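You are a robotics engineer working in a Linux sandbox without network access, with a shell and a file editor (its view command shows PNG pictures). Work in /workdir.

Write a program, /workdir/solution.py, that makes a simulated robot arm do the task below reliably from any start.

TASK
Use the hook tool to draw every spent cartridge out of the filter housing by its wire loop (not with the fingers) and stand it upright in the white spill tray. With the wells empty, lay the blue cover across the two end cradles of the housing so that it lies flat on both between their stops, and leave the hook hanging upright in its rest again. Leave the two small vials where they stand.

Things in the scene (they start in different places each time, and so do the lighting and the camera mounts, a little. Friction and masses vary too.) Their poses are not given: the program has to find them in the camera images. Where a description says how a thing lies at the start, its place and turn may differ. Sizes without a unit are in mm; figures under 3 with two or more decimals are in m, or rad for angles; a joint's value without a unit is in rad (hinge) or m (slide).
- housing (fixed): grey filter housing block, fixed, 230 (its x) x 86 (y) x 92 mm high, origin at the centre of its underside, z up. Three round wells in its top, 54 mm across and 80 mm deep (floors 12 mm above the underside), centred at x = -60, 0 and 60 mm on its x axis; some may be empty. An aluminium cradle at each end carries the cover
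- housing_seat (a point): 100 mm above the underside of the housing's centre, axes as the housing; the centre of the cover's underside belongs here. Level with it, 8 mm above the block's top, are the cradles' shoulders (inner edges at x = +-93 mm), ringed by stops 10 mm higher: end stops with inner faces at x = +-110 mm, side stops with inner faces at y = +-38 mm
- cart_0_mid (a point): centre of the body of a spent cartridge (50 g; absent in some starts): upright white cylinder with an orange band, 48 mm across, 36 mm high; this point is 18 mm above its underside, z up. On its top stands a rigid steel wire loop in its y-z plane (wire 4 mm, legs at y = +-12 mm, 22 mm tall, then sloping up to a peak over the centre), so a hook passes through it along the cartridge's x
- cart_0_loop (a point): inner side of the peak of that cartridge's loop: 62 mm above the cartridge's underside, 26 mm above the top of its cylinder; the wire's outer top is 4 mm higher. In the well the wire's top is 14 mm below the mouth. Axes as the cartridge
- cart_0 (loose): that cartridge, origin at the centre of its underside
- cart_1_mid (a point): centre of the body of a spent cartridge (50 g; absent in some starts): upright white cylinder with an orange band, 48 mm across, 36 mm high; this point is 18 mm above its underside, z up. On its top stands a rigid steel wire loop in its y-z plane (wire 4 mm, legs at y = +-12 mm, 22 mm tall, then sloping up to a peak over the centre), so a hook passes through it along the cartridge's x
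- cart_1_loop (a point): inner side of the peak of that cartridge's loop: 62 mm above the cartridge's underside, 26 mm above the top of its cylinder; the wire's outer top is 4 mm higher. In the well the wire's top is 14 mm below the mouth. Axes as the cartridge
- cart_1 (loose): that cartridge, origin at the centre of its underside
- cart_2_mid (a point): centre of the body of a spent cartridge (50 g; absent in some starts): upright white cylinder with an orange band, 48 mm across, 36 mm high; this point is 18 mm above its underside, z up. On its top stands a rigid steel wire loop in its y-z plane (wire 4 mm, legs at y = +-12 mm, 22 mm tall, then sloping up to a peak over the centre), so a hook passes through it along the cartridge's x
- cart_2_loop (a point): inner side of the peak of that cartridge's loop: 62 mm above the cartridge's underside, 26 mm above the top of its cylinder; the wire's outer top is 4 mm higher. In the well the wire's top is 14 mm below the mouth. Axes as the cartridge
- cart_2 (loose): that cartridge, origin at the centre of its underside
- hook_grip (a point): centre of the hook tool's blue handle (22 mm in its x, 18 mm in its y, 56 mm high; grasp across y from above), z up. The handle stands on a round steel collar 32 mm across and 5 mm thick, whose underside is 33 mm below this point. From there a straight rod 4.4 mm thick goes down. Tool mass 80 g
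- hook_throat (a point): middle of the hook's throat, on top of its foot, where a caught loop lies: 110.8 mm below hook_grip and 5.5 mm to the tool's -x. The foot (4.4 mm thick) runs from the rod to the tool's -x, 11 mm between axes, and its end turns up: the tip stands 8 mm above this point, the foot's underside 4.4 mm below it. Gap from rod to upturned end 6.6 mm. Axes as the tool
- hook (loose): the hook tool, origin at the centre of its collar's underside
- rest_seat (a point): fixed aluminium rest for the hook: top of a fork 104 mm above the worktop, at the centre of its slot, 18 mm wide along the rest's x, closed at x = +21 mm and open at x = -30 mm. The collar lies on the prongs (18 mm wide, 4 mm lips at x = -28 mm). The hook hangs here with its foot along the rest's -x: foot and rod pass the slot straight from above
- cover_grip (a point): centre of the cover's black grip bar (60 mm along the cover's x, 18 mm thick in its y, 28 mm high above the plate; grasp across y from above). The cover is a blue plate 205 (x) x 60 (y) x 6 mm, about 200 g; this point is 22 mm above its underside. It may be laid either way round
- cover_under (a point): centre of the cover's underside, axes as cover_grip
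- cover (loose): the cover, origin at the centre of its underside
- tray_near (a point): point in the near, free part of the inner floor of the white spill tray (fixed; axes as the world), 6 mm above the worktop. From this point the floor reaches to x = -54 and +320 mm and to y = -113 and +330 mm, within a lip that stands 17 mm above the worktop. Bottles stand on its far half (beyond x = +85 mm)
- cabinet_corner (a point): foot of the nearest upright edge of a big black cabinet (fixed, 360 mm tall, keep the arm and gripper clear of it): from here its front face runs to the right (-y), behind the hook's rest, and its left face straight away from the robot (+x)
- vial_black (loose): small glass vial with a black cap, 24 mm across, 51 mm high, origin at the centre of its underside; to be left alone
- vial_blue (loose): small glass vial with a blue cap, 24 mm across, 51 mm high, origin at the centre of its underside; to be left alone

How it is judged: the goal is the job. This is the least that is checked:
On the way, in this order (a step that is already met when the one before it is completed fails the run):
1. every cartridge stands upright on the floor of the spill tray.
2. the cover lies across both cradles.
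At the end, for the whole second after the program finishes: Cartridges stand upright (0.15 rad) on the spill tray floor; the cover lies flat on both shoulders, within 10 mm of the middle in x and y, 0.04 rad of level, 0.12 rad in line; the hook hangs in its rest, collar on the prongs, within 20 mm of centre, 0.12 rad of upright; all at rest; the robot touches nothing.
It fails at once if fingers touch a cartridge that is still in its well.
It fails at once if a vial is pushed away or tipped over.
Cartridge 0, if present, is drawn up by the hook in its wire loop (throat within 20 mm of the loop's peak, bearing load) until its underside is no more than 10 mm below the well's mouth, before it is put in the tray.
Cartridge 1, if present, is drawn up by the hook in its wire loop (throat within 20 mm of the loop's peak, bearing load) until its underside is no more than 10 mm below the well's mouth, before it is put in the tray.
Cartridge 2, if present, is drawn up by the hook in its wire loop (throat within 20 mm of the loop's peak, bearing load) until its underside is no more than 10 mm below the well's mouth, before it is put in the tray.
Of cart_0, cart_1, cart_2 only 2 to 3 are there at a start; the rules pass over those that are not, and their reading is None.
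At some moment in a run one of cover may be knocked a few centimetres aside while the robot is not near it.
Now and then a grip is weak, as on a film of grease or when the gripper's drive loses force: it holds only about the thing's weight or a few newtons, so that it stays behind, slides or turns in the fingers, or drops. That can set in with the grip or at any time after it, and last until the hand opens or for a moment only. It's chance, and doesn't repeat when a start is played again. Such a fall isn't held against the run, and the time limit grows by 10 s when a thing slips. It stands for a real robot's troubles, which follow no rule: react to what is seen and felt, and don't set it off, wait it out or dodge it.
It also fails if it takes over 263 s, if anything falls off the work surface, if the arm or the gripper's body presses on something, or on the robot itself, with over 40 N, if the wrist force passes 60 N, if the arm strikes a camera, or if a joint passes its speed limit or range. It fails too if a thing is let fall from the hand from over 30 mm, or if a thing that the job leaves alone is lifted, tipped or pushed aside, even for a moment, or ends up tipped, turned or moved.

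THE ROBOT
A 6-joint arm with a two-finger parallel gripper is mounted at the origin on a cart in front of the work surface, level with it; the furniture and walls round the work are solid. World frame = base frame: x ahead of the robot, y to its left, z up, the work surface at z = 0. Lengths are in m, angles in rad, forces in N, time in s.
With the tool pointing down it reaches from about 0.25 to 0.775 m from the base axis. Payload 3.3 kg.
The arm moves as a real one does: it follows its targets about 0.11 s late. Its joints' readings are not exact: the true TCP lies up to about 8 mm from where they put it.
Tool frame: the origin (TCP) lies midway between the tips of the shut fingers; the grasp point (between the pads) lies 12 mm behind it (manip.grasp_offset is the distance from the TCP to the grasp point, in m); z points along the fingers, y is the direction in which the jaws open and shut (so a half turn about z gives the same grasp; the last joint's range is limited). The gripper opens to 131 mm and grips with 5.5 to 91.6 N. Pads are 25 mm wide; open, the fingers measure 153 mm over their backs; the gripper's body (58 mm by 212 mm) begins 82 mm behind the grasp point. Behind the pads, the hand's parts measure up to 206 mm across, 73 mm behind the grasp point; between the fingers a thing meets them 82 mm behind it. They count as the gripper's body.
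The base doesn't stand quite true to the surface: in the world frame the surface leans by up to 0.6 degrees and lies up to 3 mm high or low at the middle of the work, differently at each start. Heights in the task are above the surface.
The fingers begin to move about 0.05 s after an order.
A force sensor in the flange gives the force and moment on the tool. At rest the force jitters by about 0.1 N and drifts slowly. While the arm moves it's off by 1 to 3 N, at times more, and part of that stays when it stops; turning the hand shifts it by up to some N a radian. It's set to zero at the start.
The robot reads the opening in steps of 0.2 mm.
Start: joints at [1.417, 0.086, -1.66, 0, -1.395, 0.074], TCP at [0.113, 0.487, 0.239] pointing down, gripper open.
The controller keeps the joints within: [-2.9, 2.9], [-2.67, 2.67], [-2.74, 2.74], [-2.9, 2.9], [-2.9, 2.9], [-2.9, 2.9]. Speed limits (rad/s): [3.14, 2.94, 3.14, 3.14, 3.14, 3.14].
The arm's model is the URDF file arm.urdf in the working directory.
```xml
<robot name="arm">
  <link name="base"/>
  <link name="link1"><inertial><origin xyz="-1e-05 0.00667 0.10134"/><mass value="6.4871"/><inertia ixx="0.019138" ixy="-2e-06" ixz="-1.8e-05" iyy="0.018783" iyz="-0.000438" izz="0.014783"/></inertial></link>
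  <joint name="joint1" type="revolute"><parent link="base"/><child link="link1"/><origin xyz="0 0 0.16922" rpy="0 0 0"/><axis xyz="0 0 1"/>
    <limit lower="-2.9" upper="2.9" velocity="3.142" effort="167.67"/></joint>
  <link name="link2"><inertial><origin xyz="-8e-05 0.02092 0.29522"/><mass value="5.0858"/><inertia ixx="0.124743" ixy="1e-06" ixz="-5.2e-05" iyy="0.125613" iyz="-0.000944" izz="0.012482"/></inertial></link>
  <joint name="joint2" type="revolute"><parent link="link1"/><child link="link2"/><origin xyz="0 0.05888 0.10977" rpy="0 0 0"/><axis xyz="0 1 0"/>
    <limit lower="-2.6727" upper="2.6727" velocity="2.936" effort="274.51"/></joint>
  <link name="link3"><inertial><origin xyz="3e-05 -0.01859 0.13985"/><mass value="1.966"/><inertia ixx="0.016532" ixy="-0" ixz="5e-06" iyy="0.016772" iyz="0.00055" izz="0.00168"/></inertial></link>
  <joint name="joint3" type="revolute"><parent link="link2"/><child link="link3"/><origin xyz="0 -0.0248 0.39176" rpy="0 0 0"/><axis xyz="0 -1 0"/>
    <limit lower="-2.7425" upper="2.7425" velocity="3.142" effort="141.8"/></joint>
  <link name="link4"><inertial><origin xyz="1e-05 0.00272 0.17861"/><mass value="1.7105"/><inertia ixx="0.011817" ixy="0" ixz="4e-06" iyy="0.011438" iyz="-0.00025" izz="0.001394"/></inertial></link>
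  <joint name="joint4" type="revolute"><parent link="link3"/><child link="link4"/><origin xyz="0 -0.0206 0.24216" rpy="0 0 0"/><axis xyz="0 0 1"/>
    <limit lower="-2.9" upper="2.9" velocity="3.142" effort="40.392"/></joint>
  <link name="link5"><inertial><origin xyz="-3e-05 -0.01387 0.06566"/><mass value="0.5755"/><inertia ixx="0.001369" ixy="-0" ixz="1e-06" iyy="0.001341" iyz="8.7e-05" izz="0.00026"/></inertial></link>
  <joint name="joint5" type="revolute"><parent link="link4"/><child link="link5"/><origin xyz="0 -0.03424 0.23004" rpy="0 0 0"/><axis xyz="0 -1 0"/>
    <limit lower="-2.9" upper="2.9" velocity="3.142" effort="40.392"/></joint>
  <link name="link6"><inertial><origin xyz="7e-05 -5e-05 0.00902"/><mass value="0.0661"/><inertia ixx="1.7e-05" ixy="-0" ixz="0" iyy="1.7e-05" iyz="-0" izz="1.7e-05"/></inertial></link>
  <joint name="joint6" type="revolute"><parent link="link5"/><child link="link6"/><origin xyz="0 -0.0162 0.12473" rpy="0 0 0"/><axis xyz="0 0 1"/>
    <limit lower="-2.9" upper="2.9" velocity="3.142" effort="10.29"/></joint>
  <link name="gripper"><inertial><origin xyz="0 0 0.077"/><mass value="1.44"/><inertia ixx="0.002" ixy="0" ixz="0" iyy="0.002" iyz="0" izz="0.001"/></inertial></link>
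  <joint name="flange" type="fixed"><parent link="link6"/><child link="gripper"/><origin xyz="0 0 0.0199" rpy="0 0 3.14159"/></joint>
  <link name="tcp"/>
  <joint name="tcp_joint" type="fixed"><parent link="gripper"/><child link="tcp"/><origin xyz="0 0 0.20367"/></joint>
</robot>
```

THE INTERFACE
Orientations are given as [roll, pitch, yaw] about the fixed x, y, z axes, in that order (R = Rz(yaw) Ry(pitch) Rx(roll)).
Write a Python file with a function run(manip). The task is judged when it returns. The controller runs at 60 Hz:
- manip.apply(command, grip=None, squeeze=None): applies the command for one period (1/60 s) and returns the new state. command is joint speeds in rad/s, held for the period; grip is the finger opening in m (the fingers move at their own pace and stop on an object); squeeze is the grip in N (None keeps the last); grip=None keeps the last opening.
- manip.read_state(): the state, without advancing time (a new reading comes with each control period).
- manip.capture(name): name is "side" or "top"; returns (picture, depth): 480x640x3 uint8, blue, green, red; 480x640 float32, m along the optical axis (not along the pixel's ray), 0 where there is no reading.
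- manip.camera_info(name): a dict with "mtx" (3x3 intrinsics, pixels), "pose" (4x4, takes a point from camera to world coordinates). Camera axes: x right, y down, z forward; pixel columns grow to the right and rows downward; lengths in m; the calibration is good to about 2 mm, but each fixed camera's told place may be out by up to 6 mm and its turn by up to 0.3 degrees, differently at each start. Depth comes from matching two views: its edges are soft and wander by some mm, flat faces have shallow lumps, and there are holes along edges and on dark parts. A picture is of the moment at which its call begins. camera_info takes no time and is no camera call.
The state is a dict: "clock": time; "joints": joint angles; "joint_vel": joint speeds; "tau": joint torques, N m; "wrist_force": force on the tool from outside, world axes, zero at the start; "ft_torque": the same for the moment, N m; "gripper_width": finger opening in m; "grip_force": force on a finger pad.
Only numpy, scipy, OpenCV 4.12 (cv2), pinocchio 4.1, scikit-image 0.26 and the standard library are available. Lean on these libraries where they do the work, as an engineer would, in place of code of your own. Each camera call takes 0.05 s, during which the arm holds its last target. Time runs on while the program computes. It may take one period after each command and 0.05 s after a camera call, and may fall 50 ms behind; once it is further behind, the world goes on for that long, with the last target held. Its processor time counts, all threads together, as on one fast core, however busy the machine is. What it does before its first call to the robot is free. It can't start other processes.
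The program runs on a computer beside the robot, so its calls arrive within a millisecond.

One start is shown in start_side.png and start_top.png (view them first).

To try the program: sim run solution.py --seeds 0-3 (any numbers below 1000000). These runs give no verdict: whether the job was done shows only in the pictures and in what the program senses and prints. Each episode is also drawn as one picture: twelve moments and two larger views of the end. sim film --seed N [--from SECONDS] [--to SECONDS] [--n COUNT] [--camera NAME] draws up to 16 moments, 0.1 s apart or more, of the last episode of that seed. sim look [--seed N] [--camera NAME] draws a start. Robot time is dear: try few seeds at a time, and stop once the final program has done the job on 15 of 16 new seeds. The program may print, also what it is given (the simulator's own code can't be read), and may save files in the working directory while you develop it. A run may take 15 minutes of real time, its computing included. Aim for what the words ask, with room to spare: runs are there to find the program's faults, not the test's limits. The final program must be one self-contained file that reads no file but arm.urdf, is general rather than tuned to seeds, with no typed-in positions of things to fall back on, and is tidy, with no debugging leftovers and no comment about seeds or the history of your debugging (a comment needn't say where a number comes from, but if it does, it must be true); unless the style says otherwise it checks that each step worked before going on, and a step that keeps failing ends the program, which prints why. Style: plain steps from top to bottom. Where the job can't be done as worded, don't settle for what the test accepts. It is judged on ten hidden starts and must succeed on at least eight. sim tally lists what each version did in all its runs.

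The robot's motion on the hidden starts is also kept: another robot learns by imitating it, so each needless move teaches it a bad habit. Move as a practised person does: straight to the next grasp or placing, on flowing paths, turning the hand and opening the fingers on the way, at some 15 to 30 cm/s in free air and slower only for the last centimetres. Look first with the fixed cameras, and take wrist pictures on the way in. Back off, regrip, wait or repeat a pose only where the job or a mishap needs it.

View /workdir/start_side.png

View /workdir/start_top.png

```bash
cd /workdir; ls -la; sim --help; sim run --help; sim film --help; sim look --help; nproc; python3 -c "import matplotlib; print(1)"; cat arm.urdf | head -50
```

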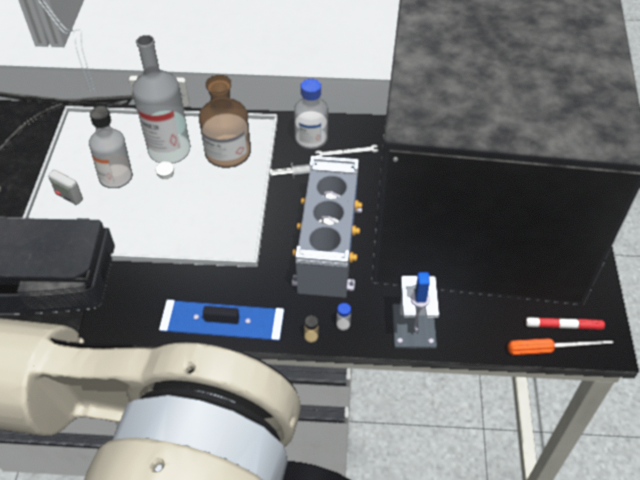

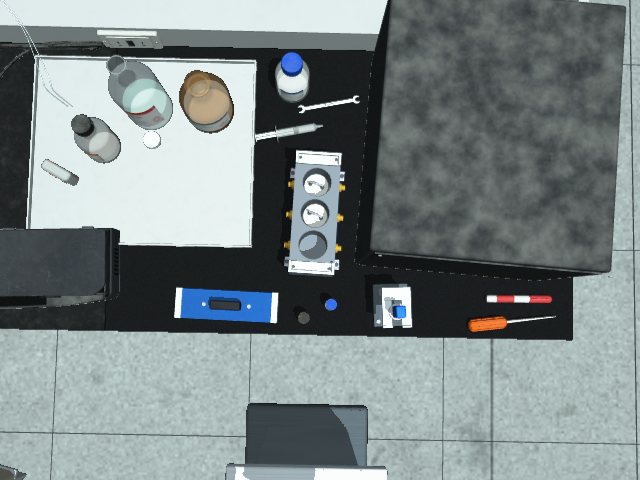

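```text
total 776
drwxr-xr-x  3 agent agent   4096 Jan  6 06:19 .
drwxr-xr-x 23 root  root    4096 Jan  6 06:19 ..
-rw-r--r--  1 agent agent   3051 Jan  1  1970 arm.urdf
drwxr-xr-x  2 agent agent   4096 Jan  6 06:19 pics
-rw-r--r--  1 agent agent 386756 Jan  1  1970 start_side.png
-rw-r--r--  1 agent agent 388107 Jan  1  1970 start_top.png
usage: sim [-h] {run,look,film,tally} ...

positional arguments:
  {run,look,film,tally}

options:
  -h, --help            show this help message and exit
usage: sim run [-h] [--seeds SEEDS] [--film] program

positional arguments:
  program

options:
  -h, --help     show this help message and exit
  --seeds SEEDS
  --film
usage: sim film [-h] [--seed SEED] [--from START] [--to STOP] [--n N]
                [--camera CAMERA]

options:
  -h, --help       show this help message and exit
  --seed SEED
  --from START
  --to STOP
  --n N
  --camera CAMERA
usage: sim look [-h] [--seed SEED] [--camera CAMERA]

options:
  -h, --help       show this help message and exit
  --seed SEED
  --camera CAMERA
4
<robot name="arm">
  <link name="base"/>
  <link name="link1"><inertial><origin xyz="-1e-05 0.00667 0.10134"/><mass value="6.4871"/><inertia ixx="0.019138" ixy="-2e-06" ixz="-1.8e-05" iyy="0.018783" iyz="-0.000438" izz="0.014783"/></inertial></link>
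  <joint name="joint1" type="revolute"><parent link="base"/><child link="link1"/><origin xyz="0 0 0.16922" rpy="0 0 0"/><axis xyz="0 0 1"/>
    <limit lower="-2.9" upper="2.9" velocity="3.142" effort="167.67"/></joint>
  <link name="link2"><inertial><origin xyz="-8e-05 0.02092 0.29522"/><mass value="5.0858"/><inertia ixx="0.124743" ixy="1e-06" ixz="-5.2e-05" iyy="0.125613" iyz="-0.000944" izz="0.012482"/></inertial></link>
  <joint name="joint2" type="revolute"><parent link="link1"/><child link="link2"/><origin xyz="0 0.05888 0.10977" rpy="0 0 0"/><axis xyz="0 1 0"/>
    <limit lower="-2.6727" upper="2.6727" velocity="2.936" effort="274.51"/></joint>
  <link name="link3"><inertial><origin xyz="3e-05 -0.01859 0.13985"/><mass value="1.966"/><inertia ixx="0.016532" ixy="-0" ixz="5e-06" iyy="0.016772" iyz="0.00055" izz="0.00168"/></inertial></link>
  <joint name="joint3" type="revolute"><parent link="link2"/><child link="link3"/><origin xyz="0 -0.0248 0.39176" rpy="0 0 0"/><axis xyz="0 -1 0"/>
    <limit lower="-2.7425" upper="2.7425" velocity="3.142" effort="141.8"/></joint>
  <link name="link4"><inertial><origin xyz="1e-05 0.00272 0.17861"/><mass value="1.7105"/><inertia ixx="0.011817" ixy="0" ixz="4e-06" iyy="0.011438" iyz="-0.00025" izz="0.001394"/></inertial></link>
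  <joint name="joint4" type="revolute"><parent link="link3"/><child link="link4"/><origin xyz="0 -0.0206 0.24216" rpy="0 0 0"/><axis xyz="0 0 1"/>
    <limit lower="-2.9" upper="2.9" velocity="3.142" effort="40.392"/></joint>
  <link name="link5"><inertial><origin xyz="-3e-05 -0.01387 0.06566"/><mass value="0.5755"/><inertia ixx="0.001369" ixy="-0" ixz="1e-06" iyy="0.001341" iyz="8.7e-05" izz="0.00026"/></inertial></link>
  <joint name="joint5" type="revolute"><parent link="link4"/><child link="link5"/><origin xyz="0 -0.03424 0.23004" rpy="0 0 0"/><axis xyz="0 -1 0"/>
    <limit lower="-2.9" upper="2.9" velocity="3.142" effort="40.392"/></joint>
  <link name="link6"><inertial><origin xyz="7e-05 -5e-05 0.00902"/><mass value="0.0661"/><inertia ixx="1.7e-05" ixy="-0" ixz="0" iyy="1.7e-05" iyz="-0" izz="1.7e-05"/></inertial></link>
  <joint name="joint6" type="revolute"><parent link="link5"/><child link="link6"/><origin xyz="0 -0.0162 0.12473" rpy="0 0 0"/><axis xyz="0 0 1"/>
    <limit lower="-2.9" upper="2.9" velocity="3.142" effort="10.29"/></joint>
  <link name="gripper"><inertial><origin xyz="0 0 0.077"/><mass value="1.44"/><inertia ixx="0.002" ixy="0" ixz="0" iyy="0.002" iyz="0" izz="0.001"/></inertial></link>
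  <joint name="flange" type="fixed"><parent link="link6"/><child link="gripper"/><origin xyz="0 0 0.0199" rpy="0 0 3.14159"/></joint>
  <link name="tcp"/>
  <joint name="tcp_joint" type="fixed"><parent link="gripper"/><child link="tcp"/><origin xyz="0 0 0.20367"/></joint>
</robot>
Traceback (most recent call last):
  File "<string>", line 1, in <module>
    import matplotlib; print(1)
    ^^^^^^^^^^^^^^^^^
ModuleNotFoundError: No module named 'matplotlib'
```

```bash
cd /workdir; mkdir -p data; cat > grab.py <<'E'
import numpy as np, pickle, time, os
def run(manip):
    d={}
    for n in ("top","side"):
        d[n]=[manip.capture(n) for _ in range(4)]
        d[n+"_info"]=manip.camera_info(n)
    d["state"]=manip.read_state()
    print(d["top_info"],d["side_info"],d["state"],manip.grasp_offset, [a for a in dir(manip) if not a.startswith('_')])
    tag="%.5f"%d["top_info"]["pose"][0][3]
    print("TAG",tag)
    pickle.dump(d,open("data/g_%s.pkl"%tag,"wb"))
E
time sim run grab.py --seeds 0-1; ls data pics
```

```text
seed 0: ran (1.7 s)
  peaks (forces smoothed over 0.04 s; joint_speed as a share of its limit): {'wrist_N': 0.03, 'joint_speed': 0.0}
  printed:
    {'mtx': array([[713.54429018,   0.        , 313.54288973],
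           [  0.        , 713.54429018, 246.3988836 ],
           [  0.        ,   0.        ,   1.        ]]), 'pose': array([[ 0.00267756, -0.99676014,  0.08038684,  0.47888278],
           [-0.99998883, -0.00235572,  0.00409817,  0.0163655 ],
           [-0.00389553, -0.08039692, -0.99675532,  1.41827112],
           [ 0.        ,  0.        ,  0.        ,  1.        ]])} {'mtx': array([[775.95891999,   0.        , 319.90132282],
           [  0.        , 775.95891999, 232.10201488],
           [  0.        ,   0.        ,   1.        ]]), 'pose': array([[ 0.03090067, -0.79329578,  0.60805177, -0.23787714],
           [-0.99933258, -0.01266315,  0.03426423, -0.05261205],
           [-0.01948182, -0.60870473, -0.79315762,  1.15214033],
           [ 0.        ,  0.        ,  0.        ,  1.        ]])} {'clock': 0.4, 'joints': array([ 1.41699882e+00,  8.64984856e-02, -1.66079025e+00,  1.14776878e-04,
           -1.39520023e+00,  7.40013844e-02]), 'joint_vel': array([-1.73346383e-03,  6.10837427e-04,  1.00762852e-03, -9.92871174e-05,
            1.46761375e-04, -4.97841149e-04]), 'tau': array([ 1.04294264e-02, -3.12713763e+01,  2.45669852e+01, -9.28404557e-01,
           -1.30546429e-02, -1.21683815e-02]), 'wrist_force': array([0.08860187, 0.12136623, 0.09044648]), 'ft_torque': array([ 0.00240424, -0.00560394,  0.0003571 ]), 'grip_force': 0.0, 'gripper_width': 0.131208} 0.0115 ['Unreachable', 'apply', 'camera_info', 'capture', 'grasp_offset', 'read_state']
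    TAG 0.47888
seed 1: ran (1.7 s)
  peaks (forces smoothed over 0.04 s; joint_speed as a share of its limit): {'wrist_N': 0.04, 'joint_speed': 0.0}
  printed:
    {'mtx': array([[713.54429018,   0.        , 313.54288973],
           [  0.        , 713.54429018, 246.3988836 ],
           [  0.        ,   0.        ,   1.        ]]), 'pose': array([[-0.01924207, -0.99867493,  0.04772963,  0.49009935],
           [-0.99979558,  0.01892336, -0.00712031,  0.01434166],
           [ 0.00620767, -0.04785689, -0.99883491,  1.41162809],
           [ 0.        ,  0.        ,  0.        ,  1.        ]])} {'mtx': array([[775.95891999,   0.        , 319.90132282],
           [  0.        , 775.95891999, 232.10201488],
           [  0.        ,   0.        ,   1.        ]]), 'pose': array([[ 0.02395319, -0.8139301 ,  0.58046881, -0.2107511 ],
           [-0.99970411, -0.01704218,  0.0173566 , -0.04056266],
           [-0.00423461, -0.58071281, -0.81409748,  1.17926952],
           [ 0.        ,  0.        ,  0.        ,  1.        ]])} {'clock': 0.4, 'joints': array([ 1.41700577e+00,  8.64960294e-02, -1.66079070e+00,  1.16598188e-04,
           -1.39519912e+00,  7.40011175e-02]), 'joint_vel': array([-7.36506548e-05, -7.65806321e-04,  1.37989971e-04, -1.04208582e-03,
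           -5.14689269e-08,  2.77390121e-04]), 'tau': array([-1.70594039e-01, -2.22052984e+01,  2.47272512e+01, -9.95320750e-01,
           -1.10561918e-01, -1.56046999e-02]), 'wrist_force': array([ 0.2334855 ,  0.03662013, -0.05746637]), 'ft_torque': array([-0.00462375, -0.00116263, -0.00216445]), 'grip_force': 0.0, 'gripper_width': 0.131208} 0.0115 ['Unreachable', 'apply', 'camera_info', 'capture', 'grasp_offset', 'read_state']
    TAG 0.49010
2 run
data:
g_0.47888.pkl
g_0.49010.pkl

pics:

real	0m15.689s
user	0m0.062s
sys	0m0.004s
```

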